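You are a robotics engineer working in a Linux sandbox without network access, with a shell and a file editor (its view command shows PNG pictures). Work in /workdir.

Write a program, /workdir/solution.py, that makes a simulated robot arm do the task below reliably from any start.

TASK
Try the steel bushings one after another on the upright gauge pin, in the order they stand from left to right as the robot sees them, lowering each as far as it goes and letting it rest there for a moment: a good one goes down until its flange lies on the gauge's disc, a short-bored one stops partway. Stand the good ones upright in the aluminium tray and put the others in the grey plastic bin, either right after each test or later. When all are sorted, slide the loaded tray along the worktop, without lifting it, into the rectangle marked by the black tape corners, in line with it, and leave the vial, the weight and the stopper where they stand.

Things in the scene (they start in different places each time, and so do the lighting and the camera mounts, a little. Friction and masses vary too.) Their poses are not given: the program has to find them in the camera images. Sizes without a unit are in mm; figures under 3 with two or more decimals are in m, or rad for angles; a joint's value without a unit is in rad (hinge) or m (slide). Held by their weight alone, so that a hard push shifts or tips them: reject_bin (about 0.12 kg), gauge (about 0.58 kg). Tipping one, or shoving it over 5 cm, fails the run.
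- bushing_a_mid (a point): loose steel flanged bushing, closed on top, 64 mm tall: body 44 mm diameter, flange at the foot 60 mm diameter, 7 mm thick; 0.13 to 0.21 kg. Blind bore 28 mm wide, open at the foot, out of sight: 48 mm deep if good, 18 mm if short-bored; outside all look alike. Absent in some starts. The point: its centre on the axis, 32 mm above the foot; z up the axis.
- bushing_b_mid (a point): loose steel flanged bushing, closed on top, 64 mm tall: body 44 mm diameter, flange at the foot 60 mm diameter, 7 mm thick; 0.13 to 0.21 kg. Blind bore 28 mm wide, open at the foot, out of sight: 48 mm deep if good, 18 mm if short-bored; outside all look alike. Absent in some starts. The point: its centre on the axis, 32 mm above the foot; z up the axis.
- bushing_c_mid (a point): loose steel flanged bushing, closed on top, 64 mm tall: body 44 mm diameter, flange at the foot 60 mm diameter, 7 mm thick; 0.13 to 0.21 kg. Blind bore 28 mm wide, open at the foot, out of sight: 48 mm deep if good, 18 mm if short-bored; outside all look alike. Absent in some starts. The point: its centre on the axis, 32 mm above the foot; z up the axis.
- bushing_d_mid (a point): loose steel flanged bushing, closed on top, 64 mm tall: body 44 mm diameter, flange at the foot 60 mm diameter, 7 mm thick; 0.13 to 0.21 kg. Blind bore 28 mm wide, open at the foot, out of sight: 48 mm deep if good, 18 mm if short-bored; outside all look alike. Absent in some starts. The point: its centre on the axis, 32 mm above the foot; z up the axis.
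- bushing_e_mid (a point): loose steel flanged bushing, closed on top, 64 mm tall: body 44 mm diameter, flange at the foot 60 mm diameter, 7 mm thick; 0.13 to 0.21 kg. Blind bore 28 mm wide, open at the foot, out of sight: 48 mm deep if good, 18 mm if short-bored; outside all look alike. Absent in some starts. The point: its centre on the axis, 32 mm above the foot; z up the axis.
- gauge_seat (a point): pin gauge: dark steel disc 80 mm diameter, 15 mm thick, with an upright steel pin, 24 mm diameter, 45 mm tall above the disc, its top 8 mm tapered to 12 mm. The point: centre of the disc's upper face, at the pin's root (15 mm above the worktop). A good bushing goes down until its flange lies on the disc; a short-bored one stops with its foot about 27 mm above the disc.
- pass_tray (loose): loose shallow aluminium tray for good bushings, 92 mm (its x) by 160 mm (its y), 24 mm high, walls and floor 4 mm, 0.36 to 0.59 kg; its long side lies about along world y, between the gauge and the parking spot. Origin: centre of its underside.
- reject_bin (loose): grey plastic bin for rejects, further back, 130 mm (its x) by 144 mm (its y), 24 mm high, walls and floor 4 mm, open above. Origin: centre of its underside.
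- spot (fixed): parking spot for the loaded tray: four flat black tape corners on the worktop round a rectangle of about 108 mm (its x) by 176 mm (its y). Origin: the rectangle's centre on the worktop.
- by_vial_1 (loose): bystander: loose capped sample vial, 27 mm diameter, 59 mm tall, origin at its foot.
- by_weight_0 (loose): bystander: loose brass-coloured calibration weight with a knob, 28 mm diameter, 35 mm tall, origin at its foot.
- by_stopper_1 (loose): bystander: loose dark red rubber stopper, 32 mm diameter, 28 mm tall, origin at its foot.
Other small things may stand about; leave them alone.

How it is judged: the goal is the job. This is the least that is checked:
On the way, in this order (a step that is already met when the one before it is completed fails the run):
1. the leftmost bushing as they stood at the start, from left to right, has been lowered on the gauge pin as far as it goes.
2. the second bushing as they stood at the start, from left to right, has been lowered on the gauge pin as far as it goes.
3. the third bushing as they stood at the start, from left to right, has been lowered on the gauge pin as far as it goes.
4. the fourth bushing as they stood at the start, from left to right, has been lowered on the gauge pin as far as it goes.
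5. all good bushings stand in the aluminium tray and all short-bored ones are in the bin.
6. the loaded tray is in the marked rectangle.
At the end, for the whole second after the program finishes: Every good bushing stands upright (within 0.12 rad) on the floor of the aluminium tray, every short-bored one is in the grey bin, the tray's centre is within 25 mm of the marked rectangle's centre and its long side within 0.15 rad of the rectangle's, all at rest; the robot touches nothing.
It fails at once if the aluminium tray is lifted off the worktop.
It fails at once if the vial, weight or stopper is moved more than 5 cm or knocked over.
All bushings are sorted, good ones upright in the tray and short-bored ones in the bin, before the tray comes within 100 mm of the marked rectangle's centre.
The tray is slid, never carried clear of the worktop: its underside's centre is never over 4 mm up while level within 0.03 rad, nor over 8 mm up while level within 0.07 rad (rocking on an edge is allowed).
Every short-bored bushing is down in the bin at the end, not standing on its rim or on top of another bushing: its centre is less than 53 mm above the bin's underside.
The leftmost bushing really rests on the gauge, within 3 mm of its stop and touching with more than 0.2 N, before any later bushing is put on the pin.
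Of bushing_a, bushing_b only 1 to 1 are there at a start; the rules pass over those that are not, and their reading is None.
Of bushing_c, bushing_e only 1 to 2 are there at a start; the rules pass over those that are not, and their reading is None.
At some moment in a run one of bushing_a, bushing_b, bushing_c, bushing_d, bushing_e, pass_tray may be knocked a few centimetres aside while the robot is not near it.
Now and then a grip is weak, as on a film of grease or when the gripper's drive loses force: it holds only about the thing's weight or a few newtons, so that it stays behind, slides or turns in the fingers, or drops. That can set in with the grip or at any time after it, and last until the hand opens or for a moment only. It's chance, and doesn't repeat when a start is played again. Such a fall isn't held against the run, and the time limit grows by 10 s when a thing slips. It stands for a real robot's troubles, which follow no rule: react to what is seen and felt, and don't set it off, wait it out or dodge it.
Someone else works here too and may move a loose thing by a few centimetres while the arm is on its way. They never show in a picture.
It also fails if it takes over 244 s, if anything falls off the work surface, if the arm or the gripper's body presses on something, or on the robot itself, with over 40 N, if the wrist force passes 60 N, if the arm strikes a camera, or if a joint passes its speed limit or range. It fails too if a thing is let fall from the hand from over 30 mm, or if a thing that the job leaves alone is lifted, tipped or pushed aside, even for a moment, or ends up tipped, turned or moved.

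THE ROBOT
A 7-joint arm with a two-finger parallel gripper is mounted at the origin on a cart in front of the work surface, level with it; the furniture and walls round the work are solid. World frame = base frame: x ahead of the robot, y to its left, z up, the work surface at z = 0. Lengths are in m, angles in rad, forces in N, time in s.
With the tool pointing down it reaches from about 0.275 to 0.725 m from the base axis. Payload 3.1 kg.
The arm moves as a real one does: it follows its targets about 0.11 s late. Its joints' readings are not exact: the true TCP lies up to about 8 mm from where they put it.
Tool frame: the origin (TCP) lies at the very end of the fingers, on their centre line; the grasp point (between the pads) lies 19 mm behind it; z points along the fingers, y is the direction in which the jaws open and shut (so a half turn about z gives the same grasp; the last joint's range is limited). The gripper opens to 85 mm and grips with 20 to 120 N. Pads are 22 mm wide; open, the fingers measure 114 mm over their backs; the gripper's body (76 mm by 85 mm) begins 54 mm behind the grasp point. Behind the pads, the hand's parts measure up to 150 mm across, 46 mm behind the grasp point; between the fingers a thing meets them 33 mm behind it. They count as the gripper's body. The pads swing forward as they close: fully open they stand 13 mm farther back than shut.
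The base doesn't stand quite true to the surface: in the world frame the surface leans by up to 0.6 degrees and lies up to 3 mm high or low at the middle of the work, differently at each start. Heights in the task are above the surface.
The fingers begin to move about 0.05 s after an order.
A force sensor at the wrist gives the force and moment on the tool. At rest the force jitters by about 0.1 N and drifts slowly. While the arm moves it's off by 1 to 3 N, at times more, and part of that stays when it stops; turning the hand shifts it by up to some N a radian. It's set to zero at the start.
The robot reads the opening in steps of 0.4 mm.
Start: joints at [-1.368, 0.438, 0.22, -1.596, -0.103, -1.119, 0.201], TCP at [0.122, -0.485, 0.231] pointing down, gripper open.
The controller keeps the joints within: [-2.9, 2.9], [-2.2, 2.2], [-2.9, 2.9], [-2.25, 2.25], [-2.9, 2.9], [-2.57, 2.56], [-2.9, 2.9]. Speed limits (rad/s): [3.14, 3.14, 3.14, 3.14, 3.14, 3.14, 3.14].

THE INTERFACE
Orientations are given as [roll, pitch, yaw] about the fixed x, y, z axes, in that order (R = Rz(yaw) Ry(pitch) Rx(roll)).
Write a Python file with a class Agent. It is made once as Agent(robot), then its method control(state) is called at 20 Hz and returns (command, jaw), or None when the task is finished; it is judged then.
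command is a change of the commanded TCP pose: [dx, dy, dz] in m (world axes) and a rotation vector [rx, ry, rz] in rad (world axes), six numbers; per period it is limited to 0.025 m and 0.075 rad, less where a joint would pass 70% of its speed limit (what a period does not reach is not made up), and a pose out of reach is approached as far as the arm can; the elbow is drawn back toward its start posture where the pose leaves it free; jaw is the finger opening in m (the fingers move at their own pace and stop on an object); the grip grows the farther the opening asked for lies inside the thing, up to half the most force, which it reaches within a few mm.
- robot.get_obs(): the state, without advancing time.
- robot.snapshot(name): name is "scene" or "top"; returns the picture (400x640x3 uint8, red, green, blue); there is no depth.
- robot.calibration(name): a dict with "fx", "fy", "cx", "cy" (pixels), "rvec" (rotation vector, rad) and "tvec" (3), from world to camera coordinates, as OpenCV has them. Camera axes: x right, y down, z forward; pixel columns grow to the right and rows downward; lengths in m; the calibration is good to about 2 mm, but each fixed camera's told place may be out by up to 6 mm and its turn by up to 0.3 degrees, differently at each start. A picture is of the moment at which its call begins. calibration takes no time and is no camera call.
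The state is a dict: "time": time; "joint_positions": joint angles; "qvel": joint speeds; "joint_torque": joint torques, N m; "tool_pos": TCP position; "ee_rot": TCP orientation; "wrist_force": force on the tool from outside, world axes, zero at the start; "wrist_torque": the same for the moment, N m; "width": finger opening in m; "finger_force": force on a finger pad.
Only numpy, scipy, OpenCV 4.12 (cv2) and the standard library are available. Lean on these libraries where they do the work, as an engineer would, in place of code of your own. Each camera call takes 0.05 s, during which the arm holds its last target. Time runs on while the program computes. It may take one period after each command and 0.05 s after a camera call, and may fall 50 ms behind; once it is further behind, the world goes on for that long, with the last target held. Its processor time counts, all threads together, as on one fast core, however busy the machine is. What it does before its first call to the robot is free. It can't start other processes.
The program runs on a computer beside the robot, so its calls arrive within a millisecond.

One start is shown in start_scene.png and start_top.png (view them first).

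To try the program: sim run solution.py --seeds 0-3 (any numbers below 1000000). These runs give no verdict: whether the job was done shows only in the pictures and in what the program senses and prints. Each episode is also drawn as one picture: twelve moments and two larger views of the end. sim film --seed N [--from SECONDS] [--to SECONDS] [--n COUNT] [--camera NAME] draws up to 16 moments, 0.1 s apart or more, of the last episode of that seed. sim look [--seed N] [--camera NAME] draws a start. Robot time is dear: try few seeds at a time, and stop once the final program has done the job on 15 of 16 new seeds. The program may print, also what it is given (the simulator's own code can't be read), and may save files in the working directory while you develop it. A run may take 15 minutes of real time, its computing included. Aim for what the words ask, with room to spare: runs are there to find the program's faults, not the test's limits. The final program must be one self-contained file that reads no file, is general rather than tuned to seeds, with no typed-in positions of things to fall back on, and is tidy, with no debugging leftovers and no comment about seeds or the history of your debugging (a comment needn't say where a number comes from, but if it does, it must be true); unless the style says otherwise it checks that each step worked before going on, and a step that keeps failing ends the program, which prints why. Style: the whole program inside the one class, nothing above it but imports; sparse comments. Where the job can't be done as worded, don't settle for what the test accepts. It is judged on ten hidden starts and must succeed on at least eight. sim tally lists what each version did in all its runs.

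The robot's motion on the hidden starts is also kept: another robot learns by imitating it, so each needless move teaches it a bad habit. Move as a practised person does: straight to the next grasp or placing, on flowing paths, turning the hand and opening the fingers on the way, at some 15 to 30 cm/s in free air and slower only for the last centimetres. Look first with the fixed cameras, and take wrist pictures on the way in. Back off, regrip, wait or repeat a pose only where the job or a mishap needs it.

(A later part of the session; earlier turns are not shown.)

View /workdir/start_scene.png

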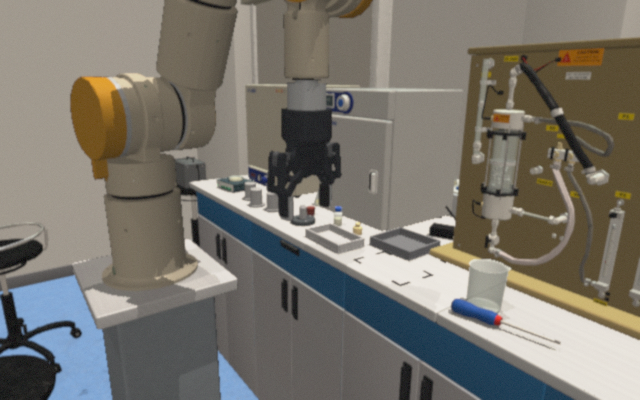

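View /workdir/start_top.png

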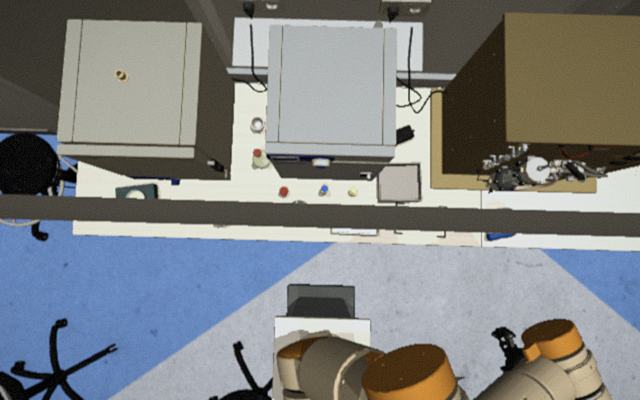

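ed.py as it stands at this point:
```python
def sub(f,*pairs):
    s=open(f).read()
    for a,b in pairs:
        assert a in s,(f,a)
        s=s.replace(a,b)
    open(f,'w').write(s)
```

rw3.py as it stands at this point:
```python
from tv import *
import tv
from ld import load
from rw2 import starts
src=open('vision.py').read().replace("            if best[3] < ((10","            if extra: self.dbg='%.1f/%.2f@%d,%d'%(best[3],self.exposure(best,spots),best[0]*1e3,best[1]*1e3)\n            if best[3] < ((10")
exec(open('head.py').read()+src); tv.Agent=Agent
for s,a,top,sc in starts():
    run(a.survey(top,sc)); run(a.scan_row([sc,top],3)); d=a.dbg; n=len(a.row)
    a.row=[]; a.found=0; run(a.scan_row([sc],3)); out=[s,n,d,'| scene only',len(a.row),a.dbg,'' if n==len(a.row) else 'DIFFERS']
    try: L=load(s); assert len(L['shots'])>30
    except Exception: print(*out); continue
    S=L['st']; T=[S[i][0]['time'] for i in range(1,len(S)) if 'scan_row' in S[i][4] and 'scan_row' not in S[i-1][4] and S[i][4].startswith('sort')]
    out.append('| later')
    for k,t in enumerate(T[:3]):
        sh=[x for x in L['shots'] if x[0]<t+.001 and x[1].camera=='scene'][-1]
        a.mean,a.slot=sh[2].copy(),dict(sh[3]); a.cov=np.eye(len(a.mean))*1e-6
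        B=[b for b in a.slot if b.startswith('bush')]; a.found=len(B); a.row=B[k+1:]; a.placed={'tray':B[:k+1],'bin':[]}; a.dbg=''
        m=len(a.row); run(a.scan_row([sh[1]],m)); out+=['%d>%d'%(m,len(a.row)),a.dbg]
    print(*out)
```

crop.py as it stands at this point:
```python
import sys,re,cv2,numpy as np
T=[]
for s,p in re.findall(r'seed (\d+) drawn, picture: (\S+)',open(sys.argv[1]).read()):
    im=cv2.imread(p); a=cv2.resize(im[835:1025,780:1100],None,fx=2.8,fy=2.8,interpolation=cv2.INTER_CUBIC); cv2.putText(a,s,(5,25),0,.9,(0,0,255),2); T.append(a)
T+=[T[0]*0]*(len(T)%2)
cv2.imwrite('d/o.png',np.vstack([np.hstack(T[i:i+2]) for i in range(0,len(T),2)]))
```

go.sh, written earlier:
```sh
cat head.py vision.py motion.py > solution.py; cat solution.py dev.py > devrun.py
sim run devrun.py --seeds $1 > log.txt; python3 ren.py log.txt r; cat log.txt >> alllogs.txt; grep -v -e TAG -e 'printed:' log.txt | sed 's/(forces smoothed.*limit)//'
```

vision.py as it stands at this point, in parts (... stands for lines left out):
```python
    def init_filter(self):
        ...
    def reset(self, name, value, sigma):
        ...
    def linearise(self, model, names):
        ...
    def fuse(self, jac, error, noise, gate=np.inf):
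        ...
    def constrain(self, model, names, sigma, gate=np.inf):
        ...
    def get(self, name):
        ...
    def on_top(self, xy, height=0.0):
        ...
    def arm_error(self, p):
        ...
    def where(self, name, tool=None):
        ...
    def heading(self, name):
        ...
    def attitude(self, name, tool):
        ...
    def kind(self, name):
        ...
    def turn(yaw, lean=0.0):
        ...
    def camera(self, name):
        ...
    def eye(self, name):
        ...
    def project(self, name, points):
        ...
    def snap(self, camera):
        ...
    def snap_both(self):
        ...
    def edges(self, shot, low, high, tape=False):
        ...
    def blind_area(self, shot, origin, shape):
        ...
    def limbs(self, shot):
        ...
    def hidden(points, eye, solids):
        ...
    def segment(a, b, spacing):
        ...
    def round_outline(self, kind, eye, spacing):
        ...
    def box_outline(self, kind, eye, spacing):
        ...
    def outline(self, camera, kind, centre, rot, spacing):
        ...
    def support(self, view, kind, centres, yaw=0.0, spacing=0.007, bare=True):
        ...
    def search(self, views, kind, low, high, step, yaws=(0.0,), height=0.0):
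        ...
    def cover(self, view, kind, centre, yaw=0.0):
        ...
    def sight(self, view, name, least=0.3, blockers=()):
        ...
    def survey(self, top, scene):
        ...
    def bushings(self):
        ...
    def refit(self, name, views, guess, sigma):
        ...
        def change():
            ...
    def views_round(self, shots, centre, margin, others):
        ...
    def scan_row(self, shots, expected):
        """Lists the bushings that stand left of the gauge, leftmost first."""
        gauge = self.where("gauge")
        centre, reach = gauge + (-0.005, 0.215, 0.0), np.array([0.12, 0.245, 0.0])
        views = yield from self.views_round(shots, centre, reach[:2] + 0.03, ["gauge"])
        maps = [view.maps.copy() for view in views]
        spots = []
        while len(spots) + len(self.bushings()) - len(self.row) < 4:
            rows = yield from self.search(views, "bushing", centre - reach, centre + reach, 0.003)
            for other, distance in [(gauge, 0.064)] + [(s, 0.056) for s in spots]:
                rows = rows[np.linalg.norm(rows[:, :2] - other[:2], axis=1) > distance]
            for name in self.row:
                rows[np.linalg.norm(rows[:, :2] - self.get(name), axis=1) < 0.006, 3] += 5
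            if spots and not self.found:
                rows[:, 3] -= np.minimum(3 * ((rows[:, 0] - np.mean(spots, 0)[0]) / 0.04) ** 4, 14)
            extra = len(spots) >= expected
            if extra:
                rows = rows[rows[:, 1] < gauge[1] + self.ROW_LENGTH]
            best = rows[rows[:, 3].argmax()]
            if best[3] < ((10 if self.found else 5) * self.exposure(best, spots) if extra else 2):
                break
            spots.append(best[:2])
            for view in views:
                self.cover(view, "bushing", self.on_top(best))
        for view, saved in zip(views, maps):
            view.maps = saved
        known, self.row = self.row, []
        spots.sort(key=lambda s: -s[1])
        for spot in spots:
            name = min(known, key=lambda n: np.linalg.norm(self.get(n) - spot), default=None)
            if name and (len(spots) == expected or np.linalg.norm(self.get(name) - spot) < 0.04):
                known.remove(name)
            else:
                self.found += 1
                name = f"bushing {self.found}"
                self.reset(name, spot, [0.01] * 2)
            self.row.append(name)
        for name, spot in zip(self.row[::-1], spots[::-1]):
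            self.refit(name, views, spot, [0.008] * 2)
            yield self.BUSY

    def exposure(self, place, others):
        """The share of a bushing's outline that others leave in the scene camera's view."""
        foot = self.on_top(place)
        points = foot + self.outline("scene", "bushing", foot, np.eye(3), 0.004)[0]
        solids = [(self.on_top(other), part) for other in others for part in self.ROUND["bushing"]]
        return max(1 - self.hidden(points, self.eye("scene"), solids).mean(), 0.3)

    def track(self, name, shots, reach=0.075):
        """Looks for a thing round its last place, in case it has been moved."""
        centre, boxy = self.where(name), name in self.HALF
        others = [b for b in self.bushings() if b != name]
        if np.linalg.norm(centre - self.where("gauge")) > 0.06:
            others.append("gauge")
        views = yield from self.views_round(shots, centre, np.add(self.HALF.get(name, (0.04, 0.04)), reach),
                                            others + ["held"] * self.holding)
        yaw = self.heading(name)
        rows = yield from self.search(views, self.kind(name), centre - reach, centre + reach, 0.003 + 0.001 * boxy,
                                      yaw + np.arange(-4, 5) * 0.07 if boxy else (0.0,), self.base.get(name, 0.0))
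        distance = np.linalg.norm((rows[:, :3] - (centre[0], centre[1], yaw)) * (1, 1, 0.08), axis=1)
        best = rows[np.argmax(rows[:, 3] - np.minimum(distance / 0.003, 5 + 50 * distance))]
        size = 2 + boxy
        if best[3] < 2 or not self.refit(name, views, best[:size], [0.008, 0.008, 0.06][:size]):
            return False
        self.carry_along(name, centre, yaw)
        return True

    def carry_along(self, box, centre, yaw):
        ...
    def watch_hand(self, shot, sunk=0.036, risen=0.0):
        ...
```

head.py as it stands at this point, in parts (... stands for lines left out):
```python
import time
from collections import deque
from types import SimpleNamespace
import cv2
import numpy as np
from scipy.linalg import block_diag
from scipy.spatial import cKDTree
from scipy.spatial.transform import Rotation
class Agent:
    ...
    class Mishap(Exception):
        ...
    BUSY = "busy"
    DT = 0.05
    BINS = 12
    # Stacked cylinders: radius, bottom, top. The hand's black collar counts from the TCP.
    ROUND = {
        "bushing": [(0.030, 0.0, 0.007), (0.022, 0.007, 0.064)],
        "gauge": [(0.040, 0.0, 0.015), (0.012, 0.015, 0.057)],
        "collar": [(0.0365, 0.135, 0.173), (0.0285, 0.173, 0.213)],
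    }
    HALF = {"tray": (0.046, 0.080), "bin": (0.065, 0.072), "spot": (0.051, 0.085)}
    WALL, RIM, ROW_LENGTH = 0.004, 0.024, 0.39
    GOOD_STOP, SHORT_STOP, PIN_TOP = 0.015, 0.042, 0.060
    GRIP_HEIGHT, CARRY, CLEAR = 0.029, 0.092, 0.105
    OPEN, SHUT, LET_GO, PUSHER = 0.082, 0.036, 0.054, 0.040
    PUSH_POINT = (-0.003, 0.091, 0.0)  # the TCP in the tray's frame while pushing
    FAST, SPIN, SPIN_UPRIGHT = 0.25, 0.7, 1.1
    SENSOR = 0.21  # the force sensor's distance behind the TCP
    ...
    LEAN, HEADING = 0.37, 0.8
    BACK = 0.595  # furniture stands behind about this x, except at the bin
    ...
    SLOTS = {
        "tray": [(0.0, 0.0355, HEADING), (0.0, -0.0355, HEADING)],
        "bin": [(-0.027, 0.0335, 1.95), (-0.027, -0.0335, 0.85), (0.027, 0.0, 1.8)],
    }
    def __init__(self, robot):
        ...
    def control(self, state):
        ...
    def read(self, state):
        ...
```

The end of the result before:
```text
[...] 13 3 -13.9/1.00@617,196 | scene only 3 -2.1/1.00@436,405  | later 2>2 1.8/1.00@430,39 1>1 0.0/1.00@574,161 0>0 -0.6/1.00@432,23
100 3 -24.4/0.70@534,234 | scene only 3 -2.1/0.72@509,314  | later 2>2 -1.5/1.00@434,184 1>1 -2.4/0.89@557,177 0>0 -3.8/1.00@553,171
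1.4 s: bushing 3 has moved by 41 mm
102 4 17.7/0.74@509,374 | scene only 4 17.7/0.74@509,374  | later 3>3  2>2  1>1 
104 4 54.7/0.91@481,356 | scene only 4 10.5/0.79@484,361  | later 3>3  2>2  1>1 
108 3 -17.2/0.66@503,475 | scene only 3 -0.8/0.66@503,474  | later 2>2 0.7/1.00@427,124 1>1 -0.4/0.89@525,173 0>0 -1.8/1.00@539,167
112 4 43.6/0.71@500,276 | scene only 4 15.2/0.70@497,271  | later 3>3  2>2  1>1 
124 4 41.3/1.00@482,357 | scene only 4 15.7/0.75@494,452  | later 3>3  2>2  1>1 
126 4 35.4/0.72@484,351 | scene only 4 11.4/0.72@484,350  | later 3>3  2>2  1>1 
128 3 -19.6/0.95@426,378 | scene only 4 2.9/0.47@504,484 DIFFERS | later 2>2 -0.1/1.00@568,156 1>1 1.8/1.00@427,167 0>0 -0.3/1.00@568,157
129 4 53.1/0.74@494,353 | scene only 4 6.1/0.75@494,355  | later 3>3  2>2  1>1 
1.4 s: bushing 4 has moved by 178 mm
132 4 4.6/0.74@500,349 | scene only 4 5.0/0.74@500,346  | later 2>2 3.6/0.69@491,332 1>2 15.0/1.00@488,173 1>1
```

```bash
cd /workdir; python3 - <<'E'
from ed import sub
s=open('vision.py').read()
i,j=s.index('    def exposure('),s.index('    def track(self, name')
open('vision.py','w').write(s[:i]+s[j:])
sub('vision.py',
('''            if best[3] < ((10 if self.found else 5) * self.exposure(best, spots) if extra else 2):
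                break
''','''            least = 2
            if extra and self.found:
                least = 10
            elif extra:
                # One in a gap of the row may be half hidden behind its neighbour.
                xs, ys = np.transpose(spots)
                least = 2 if ys.min() < best[1] < ys.max() and best[0] > xs.mean() - 0.02 else 5
            if best[3] < least:
                break
'''))
sub('head.py',("0.024, 0.39","0.024, 0.40"))
E
sed -i "s/replace(\"            if best\[3\] < ((10\".*/replace('            least = 2\\\\n','            self.dbg=\"%.1f@%d,%d\"%(best[3],best[0]*1e3,best[1]*1e3); least = 2\\\\n')/" rw3.py; python3 rw3.py | cut -c1-70 | grep -v moved; bash go.sh 132; python3 crop.py log.txt
```

View /workdir/d/o.png

```text
0 3 -10.9@528,399 | scene only 3 -5.2@527,321  | later 2>2 -0.8@529,41
1 3 -6.6@506,500 | scene only 3 0.6@509,500  | later 2>2 -0.8@543,164 
2 4 25.6@472,361 | scene only 4 15.2@487,454  | later 3>3 20.8@475,267
3 3 -14.9@583,152 | scene only 3 0.8@505,473  | later 2>2 1.2@426,165 
4 3 -6.2@488,380 | scene only 3 -1.1@497,325  | later 2>2 4.8@437,43 1
11 3 2.5@435,141 | scene only 3 -0.5@492,479  | later 2>2 1.7@430,156 
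12 4 49.6@499,362 | scene only 4 11.1@495,355  | later 3>3 9.5@567,366
20 3 -6.4@429,203 | scene only 3 -1.0@501,471  | later 2>2 2.1@509,145
23 3 2.7@439,190 | scene only 3 -1.0@433,202 
25 4 41.2@461,429 | scene only 4 5.6@463,350 
29 3 -0.6@487,474 | scene only 3 1.8@505,467 
32 3 -15.4@572,165 | scene only 3 -0.4@509,488 
43 4 13.6@489,442 | scene only 4 13.6@490,441  | later 3>3 14.5@473,27
44 4 43.0@489,357 | scene only 4 11.2@500,275 
45 3 -2.6@448,230 | scene only 3 0.8@451,227 
50 4 7.6@463,260 | scene only 4 7.3@466,263 
52 3 -10.5@488,358 | scene only 3 -0.7@494,322 
56 4 7.3@501,266 | scene only 4 10.4@499,264 
62 4 21.6@491,348 | scene only 4 5.6@490,341 
65 3 0.7@509,488 | scene only 3 0.9@510,489 
66 3 -7.7@517,389 | scene only 3 -8.2@427,317 
67 4 19.2@474,184 | scene only 4 15.3@489,268 
68 4 33.1@506,451 | scene only 4 8.2@507,275 
70 3 -9.7@499,392 | scene only 3 -0.7@492,317 
76 3 -1.7@433,315 | scene only 4 2.5@436,324 DIFFERS
77 3 2.4@427,334 | scene only 3 1.0@433,320 
5 4 56.0@458,436 | scene only 4 13.4@458,434  | later 3>3 17.2@478,274
6 4 45.3@486,351 | scene only 4 3.8@486,354  | later 3>3 16.8@487,350 
7 4 60.7@482,446 | scene only 4 8.5@490,353  | later 3>3 17.5@491,352 
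8 4 49.6@467,263 | scene only 4 9.7@467,265  | later 3>3 7.6@468,275 2
9 3 -16.2@431,408 | scene only 3 -3.2@509,499  | later 2>2 0.5@503,429
10 3 -27.7@508,495 | scene only 3 -3.3@520,165  | later 2>2 5.7@448,22
13 3 -13.9@617,196 | scene only 3 -2.1@436,405  | later 2>2 1.8@430,39
100 3 -24.4@534,234 | scene only 3 -2.1@509,314  | later 2>2 -1.5@434,
102 4 17.7@509,374 | scene only 4 17.7@509,374  | later 3>3 14.0@529,3
104 4 54.7@481,356 | scene only 4 10.5@484,361  | later 3>3 16.0@487,2
108 3 -16.6@491,481 | scene only 3 0.8@473,486  | later 2>2 0.7@427,12
112 4 43.6@500,276 | scene only 4 15.2@497,271  | later 3>3 21.8@499,2
124 4 41.3@482,357 | scene only 4 15.7@494,452  | later 3>3 24.7@504,2
126 4 35.4@484,351 | scene only 4 11.4@484,350  | later 3>3 19.5@483,3
128 3 -19.6@426,378 | scene only 3 2.9@504,484  | later 2>2 -0.1@568,1
129 4 53.1@494,353 | scene only 4 6.1@494,355  | later 3>3 13.3@494,34
132 4 4.6@500,349 | scene only 4 5.0@500,346  | later 2>2 3.6@491,332 
seed 132: ran (58.6 s)
  peaks : {'wrist_N': 22.82, 'joint_speed': 0.57}
    11.4 s: bushing 1 is good
    22.6 s: bushing 2 is short-bored
    36.0 s: bushing 3 is good
    46.5 s: bushing 4 is short-bored
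    57.3 s: tray parked, 3 mm and 0.02 rad off
seed 132 drawn, picture: /workdir/pics/film_104_132.png
1 run
```

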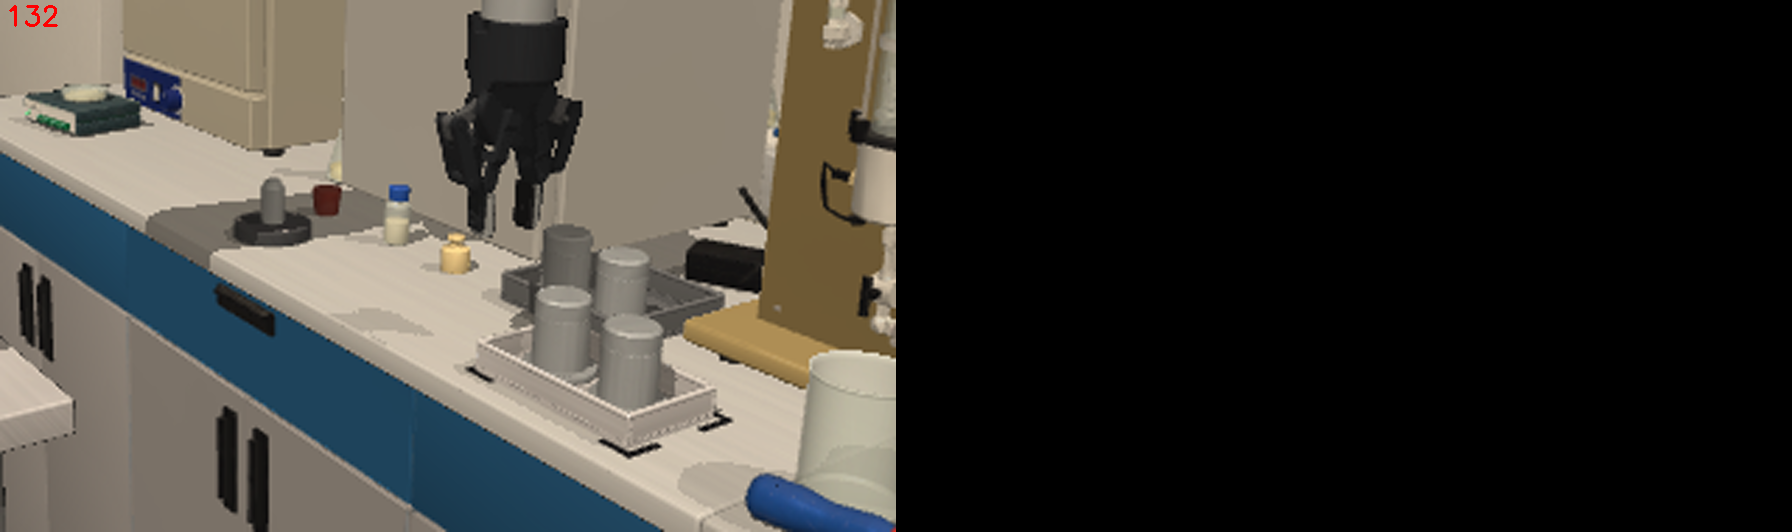

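```bash
cd /workdir; python3 - <<'E'
from ed import sub
sub('vision.py',
('''                least = 2 if ys.min() < best[1] < ys.max() and best[0] > xs.mean() - 0.02 else 5
''','''                in_gap = ys.min() < best[1] < ys.max() and np.abs(ys - best[1]).min() > 0.055
                least = 2 if in_gap and best[0] > xs.mean() - 0.02 else 5
'''))
E
python3 rw3.py | grep -c DIFFERS; python3 rw3.py | grep -e '^132' -e '^6 ' -e '^76'; cat head.py vision.py motion.py > solution.py; awk 'length>120{print FILENAME": "FNR}' solution.py; md5sum solution.py; sim run solution.py --seeds 136-141 > h1.txt; sed 's/(forces smoothed.*limit)//' h1.txt; python3 crop.py h1.txt
```

View /workdir/d/o.png

```text
0
76 3 -1.7@433,315 | scene only 3 2.5@436,324 
6 4 45.3@486,351 | scene only 4 3.8@486,354  | later 3>3 16.8@487,350 2>2 26.4@459,277 1>1 32.6@458,177
132 4 4.6@500,349 | scene only 4 5.0@500,346  | later 3>3 7.2@494,341 2>2 13.7@485,173 1>1 15.5@488,174
f3448bea2ffcb59bd588f60dc103ca93  solution.py
seed 136: ran (47.35 s, 0.05 s of it while the program computed)
  peaks : {'wrist_N': 23.95, 'joint_speed': 0.58}; upsets: ['bushing_a was moved 29 mm at 3.9 s']
  printed:
    4.0 s: bushing 1 has moved by 30 mm
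    11.5 s: bushing 1 is good
    22.9 s: bushing 2 is short-bored
    36.2 s: bushing 3 is good
    46.0 s: tray parked, 6 mm and 0.00 rad off
seed 137: ran (60.9 s, 0.05 s of it while the program computed)
  peaks : {'wrist_N': 22.28, 'joint_speed': 0.59}; upsets: ['bushing_a was moved 26 mm at 3.6 s', 'bushing_d knocked at 43.3 s']
  printed:
    4.0 s: bushing 1 has moved by 24 mm
    9.5 s: bushing 1 stuck 57 mm up; trying again
    13.2 s: bushing 1 is good
    24.7 s: bushing 2 is short-bored
    38.2 s: bushing 3 is good
    48.9 s: bushing 4 is short-bored
    59.6 s: tray parked, 1 mm and 0.00 rad off
seed 138: ran (48.7 s, 0.05 s of it while the program computed)
  peaks : {'wrist_N': 27.69, 'joint_speed': 0.59}
  printed:
    10.5 s: bushing 1 is short-bored
    23.8 s: bushing 2 is short-bored
    37.1 s: bushing 3 is good
    47.4 s: tray parked, 6 mm and 0.01 rad off
seed 139: ran (47.26 s, 0.06 s of it while the program computed)
  peaks : {'wrist_N': 28.19, 'joint_speed': 0.59}; upsets: ['pass_tray knocked at 28.3 s']
  printed:
    11.5 s: bushing 1 is good
    23.3 s: bushing 2 is good
    33.9 s: bushing 3 is short-bored
    46.0 s: tray parked, 2 mm and 0.01 rad off
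seed 140: ran (46.3 s)
  peaks : {'wrist_N': 24.52, 'joint_speed': 0.56}; upsets: ['bushing_a was moved 17 mm at 3.8 s', 'bushing_e knocked at 24.1 s']
  printed:
    4.0 s: bushing 1 has moved by 16 mm
    11.7 s: bushing 1 is good
    23.2 s: bushing 2 is good
    26.9 s: bushing 3 has moved by 44 mm
    33.2 s: bushing 3 is short-bored
    45.0 s: tray parked, 4 mm and 0.00 rad off
seed 141: ran (69.05 s)
  peaks : {'wrist_N': 23.11, 'joint_speed': 0.57}; upsets: ['gauge was moved 33 mm at 2.9 s', 'pass_tray knocked at 51.9 s']
  printed:
    8.3 s: gauge has moved by 34 mm
    10.8 s: bushing 1 is short-bored
    24.1 s: bushing 2 is short-bored
    34.2 s: gauge has moved by 16 mm
    35.6 s: bushing 3 stuck 59 mm up; trying again
    39.1 s: bushing 3 is good
    48.9 s: bushing 4 is short-bored
    55.8 s: tray has moved by 22 mm
    55.9 s: drawing the tray clear of the bin
    67.8 s: tray parked, 4 mm and 0.01 rad off
seed 136 drawn, picture: /workdir/pics/film_110_136.png
seed 137 drawn, picture: /workdir/pics/film_110_137.png
seed 138 drawn, picture: /workdir/pics/film_110_138.png
seed 139 drawn, picture: /workdir/pics/film_110_139.png
seed 140 drawn, picture: /workdir/pics/film_110_140.png
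seed 141 drawn, picture: /workdir/pics/film_110_141.png
6 run
```

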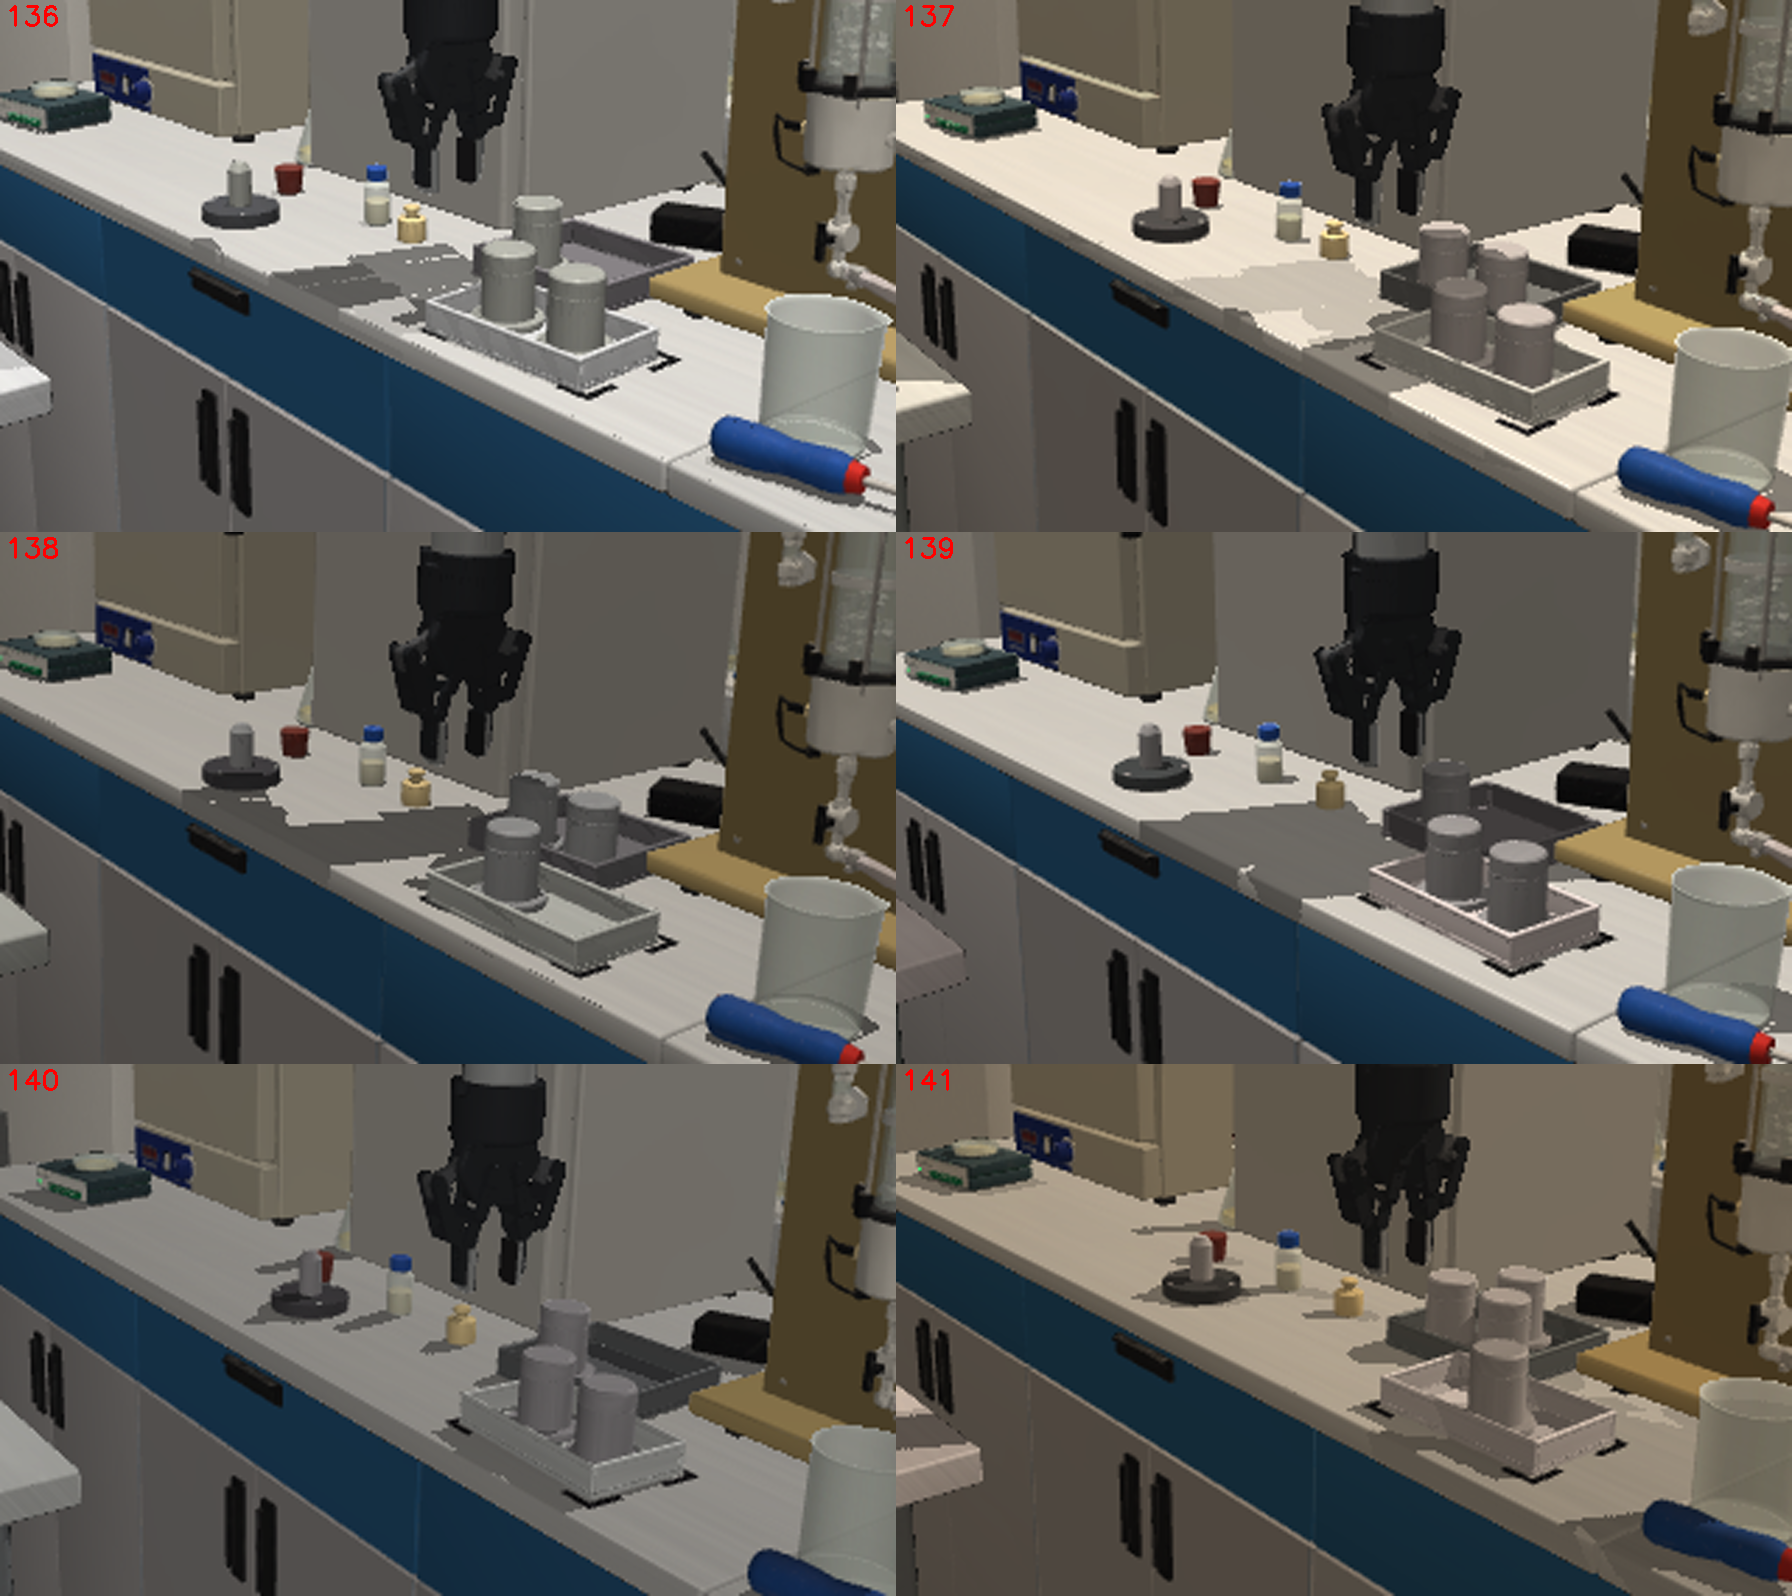

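```bash
cd /workdir; sim run solution.py --seeds 142-146 > h2.txt; sed 's/(forces smoothed.*limit)//' h2.txt; python3 crop.py h2.txt
```

View /workdir/d/o.png

```text
seed 142: ran (59.21 s, 0.06 s of it while the program computed)
  peaks : {'wrist_N': 23.5, 'joint_speed': 0.6}; upsets: ['bushing_c knocked at 52.4 s']
  printed:
    11.5 s: bushing 1 is good
    22.6 s: bushing 2 is short-bored
    36.3 s: bushing 3 is good
    46.6 s: bushing 4 is short-bored
    57.9 s: tray parked, 4 mm and 0.01 rad off
seed 143: ran (50.6 s, 0.05 s of it while the program computed)
  peaks : {'wrist_N': 22.85, 'joint_speed': 0.57}; upsets: ['bushing_a knocked at 26.8 s']
  printed:
    6.8 s: trouble with bushing 1: it slipped out of the fingers
    15.2 s: bushing 1 is good
    26.4 s: bushing 2 is short-bored
    39.7 s: tray has moved by 10 mm
    39.8 s: bushing 1 has moved by 52 mm
    39.9 s: bushing 3 is good
    49.3 s: tray parked, 1 mm and 0.00 rad off
seed 144: ran (65.0 s, 0.05 s of it while the program computed)
  peaks : {'wrist_N': 23.12, 'joint_speed': 0.57}; upsets: ['bushing_a was moved 30 mm at 3.6 s']
  printed:
    4.0 s: bushing 1 has moved by 28 mm
    11.5 s: bushing 1 is good
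    22.6 s: bushing 2 is short-bored
    35.4 s: trouble with bushing 3: it shifted in the fingers, so the test is void
    42.5 s: bushing 3 is good
    52.9 s: bushing 4 is short-bored
    63.7 s: tray parked, 2 mm and 0.01 rad off
seed 145: ran (55.91 s, 0.06 s of it while the program computed)
  peaks : {'wrist_N': 22.51, 'joint_speed': 0.59}; upsets: ['pass_tray knocked at 23.2 s']
  printed:
    11.5 s: bushing 1 is good
    22.8 s: bushing 2 is good
    24.4 s: tray has moved by 16 mm
    33.1 s: bushing 3 is short-bored
    37.6 s: drawing the tray clear of the bin
    39.9 s: bushing 2 has moved by 52 mm
    41.2 s: trouble with bushing 2: a finger came down on something
    43.6 s: drawing the tray clear of the bin
    54.6 s: tray parked, 4 mm and 0.01 rad off
seed 146: ran (58.6 s)
  peaks : {'wrist_N': 22.31, 'joint_speed': 0.6}
  printed:
    11.6 s: bushing 1 is good
    22.7 s: bushing 2 is short-bored
    36.1 s: bushing 3 is good
    46.5 s: bin has moved by 12 mm
    46.6 s: bushing 4 is short-bored
    48.9 s: bin has moved by 12 mm
    52.9 s: bin has moved by 11 mm
    57.3 s: tray parked, 2 mm and 0.00 rad off
seed 142 drawn, picture: /workdir/pics/film_115_142.png
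seed 143 drawn, picture: /workdir/pics/film_115_143.png
seed 144 drawn, picture: /workdir/pics/film_115_144.png
seed 145 drawn, picture: /workdir/pics/film_115_145.png
seed 146 drawn, picture: /workdir/pics/film_115_146.png
5 run
```

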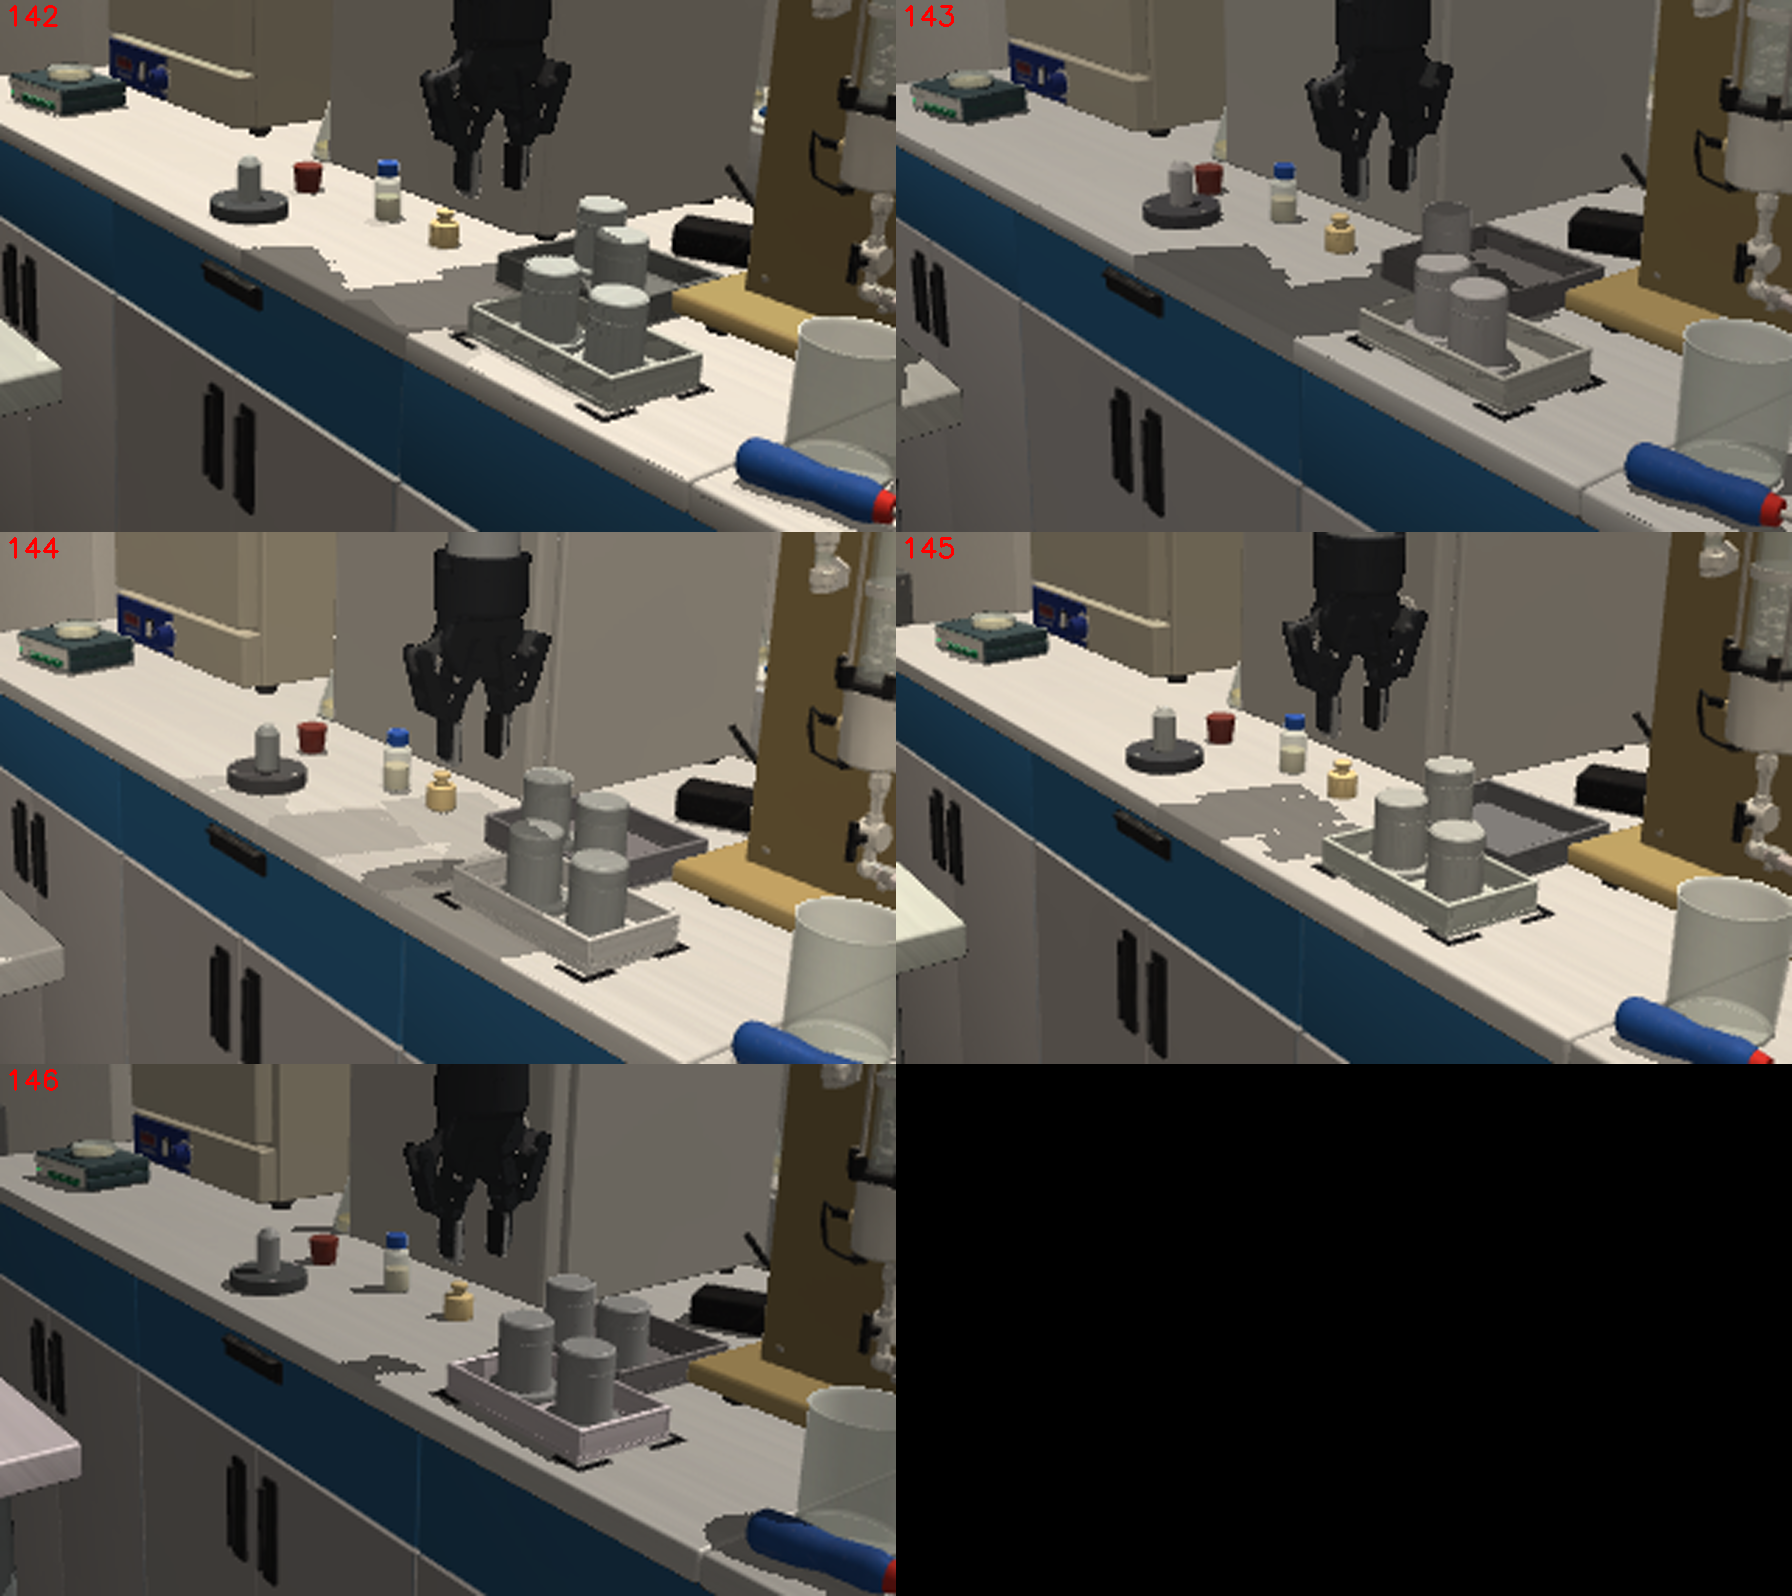

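```bash
cd /workdir; sim run solution.py --seeds 147-151 > h3.txt; sed 's/(forces smoothed.*limit)//' h3.txt; python3 crop.py h3.txt; sim tally | tail -9; md5sum solution.py
```

View /workdir/d/o.png

```text
seed 147: ran (47.81 s, 0.06 s of it while the program computed)
  peaks : {'wrist_N': 26.19, 'joint_speed': 0.6}; upsets: ['bushing_a was moved 27 mm at 3.7 s']
  printed:
    4.1 s: bushing 1 has moved by 24 mm
    11.8 s: bushing 1 is good
    22.9 s: bushing 2 is short-bored
    36.4 s: bushing 3 is good
    46.5 s: tray parked, 1 mm and 0.01 rad off
seed 148: ran (47.16 s, 0.06 s of it while the program computed)
  peaks : {'wrist_N': 19.38, 'joint_speed': 0.57}; upsets: ['pass_tray knocked at 16.0 s']
  printed:
    11.5 s: bushing 1 is good
    22.9 s: bushing 2 is short-bored
    36.3 s: tray has moved by 24 mm
    36.5 s: bushing 3 is good
    45.9 s: tray parked, 2 mm and 0.00 rad off
seed 149: ran (47.66 s, 0.06 s of it while the program computed)
  peaks : {'wrist_N': 23.93, 'joint_speed': 0.58}; upsets: ['bushing_a was moved 23 mm at 4.0 s']
  printed:
    4.7 s: bushing 1 has moved by 23 mm
    11.8 s: bushing 1 is good
    23.2 s: bushing 2 is short-bored
    36.9 s: bushing 3 is good
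    46.4 s: tray parked, 2 mm and 0.02 rad off
seed 150: ran (46.56 s, 0.06 s of it while the program computed)
  peaks : {'wrist_N': 19.94, 'joint_speed': 0.57}
  printed:
    11.5 s: bushing 1 is good
    23.0 s: bushing 2 is good
    33.4 s: bushing 3 is short-bored
    45.3 s: tray parked, 7 mm and 0.01 rad off
seed 151: ran (47.85 s)
  peaks : {'wrist_N': 30.0, 'joint_speed': 0.59}; upsets: ['bushing_b knocked at 23.3 s']
  printed:
    10.6 s: bushing 1 is short-bored
    23.8 s: bushing 1 has moved by 48 mm
    23.9 s: bushing 2 is short-bored
    37.4 s: bushing 3 is good
    46.5 s: tray parked, 1 mm and 0.01 rad off
seed 147 drawn, picture: /workdir/pics/film_120_147.png
seed 148 drawn, picture: /workdir/pics/film_120_148.png
seed 149 drawn, picture: /workdir/pics/film_120_149.png
seed 150 drawn, picture: /workdir/pics/film_120_150.png
seed 151 drawn, picture: /workdir/pics/film_120_151.png
5 run
version 17, solution.py: 16 runs, on seeds 114-129; peak wrist force 43 N, highest fall 0 mm, largest shift of a thing to be left alone 0 mm
version 18, devrun.py: 2 runs, on seeds 126,128; peak wrist force 34 N, highest fall 0 mm, largest shift of a thing to be left alone 0 mm
version 19, injrun.py: 1 runs, on seeds 126; peak wrist force 20 N, highest fall 0 mm, largest shift of a thing to be left alone 0 mm
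version 20, injrun.py: 2 runs, on seeds 126,128; peak wrist force 34 N, highest fall 815 mm, largest shift of a thing to be left alone 7 mm
version 21, devrun.py: 3 runs, on seeds 124,126,129; peak wrist force 34 N, highest fall 0 mm, largest shift of a thing to be left alone 0 mm
version 22, solution.py: 6 runs, on seeds 130-135; peak wrist force 28 N, highest fall 0 mm, largest shift of a thing to be left alone 0 mm
version 23, devrun.py: 1 runs, on seeds 132; peak wrist force 26 N, highest fall 0 mm, largest shift of a thing to be left alone 0 mm
version 24, devrun.py: 1 runs, on seeds 132; peak wrist force 23 N, highest fall 0 mm, largest shift of a thing to be left alone 0 mm
version 25, solution.py as it stands: 16 runs, on seeds 136-151; peak wrist force 30 N, highest fall 0 mm, largest shift of a thing to be left alone 0 mm
f3448bea2ffcb59bd588f60dc103ca93  solution.py
```

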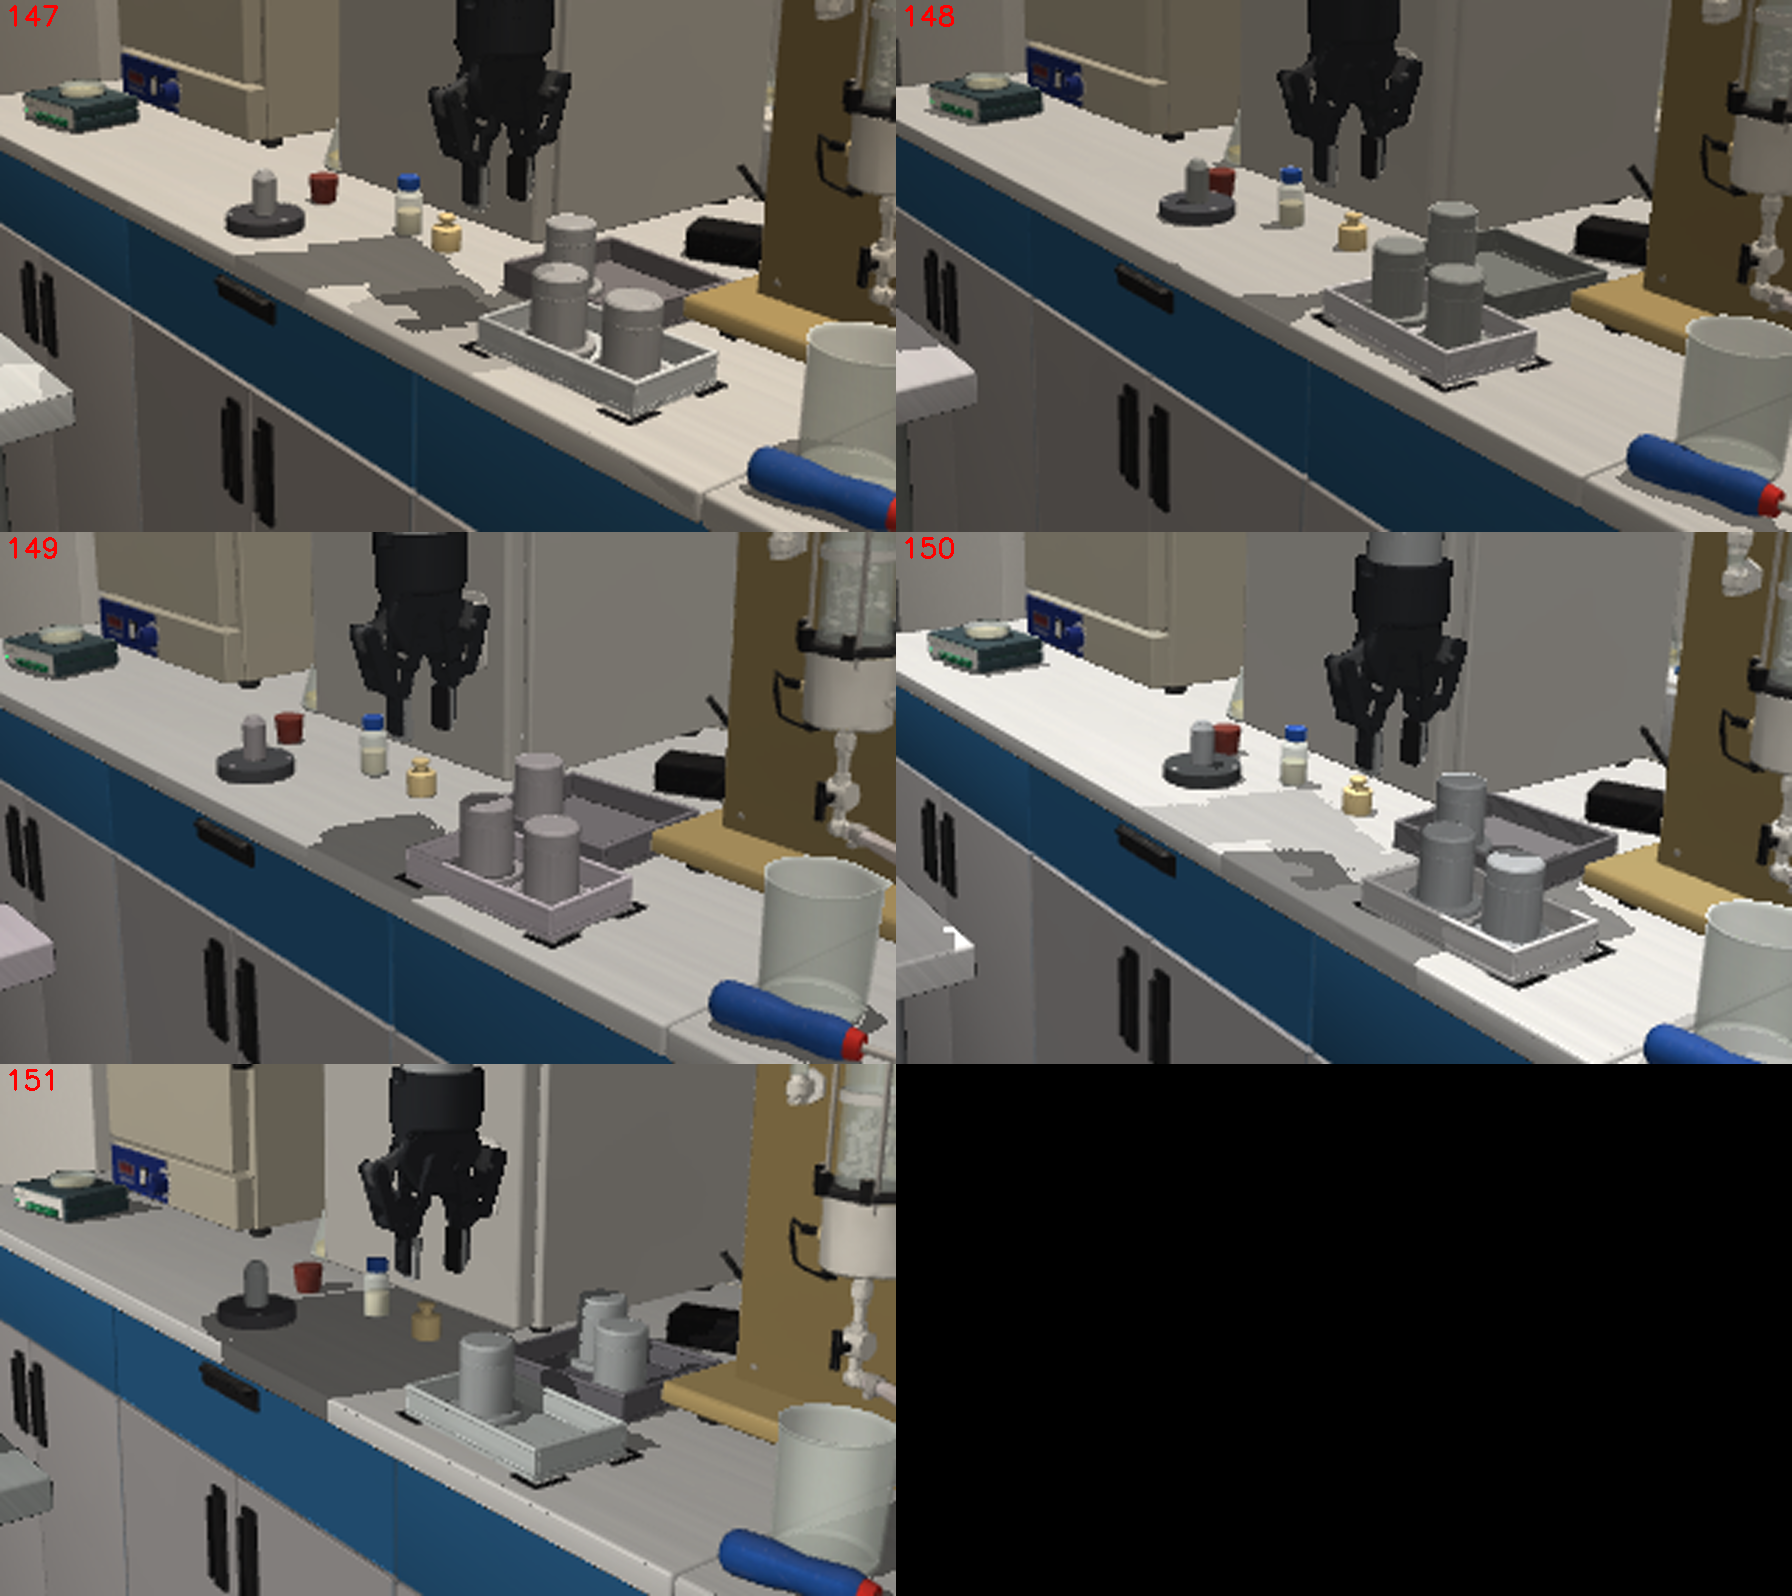

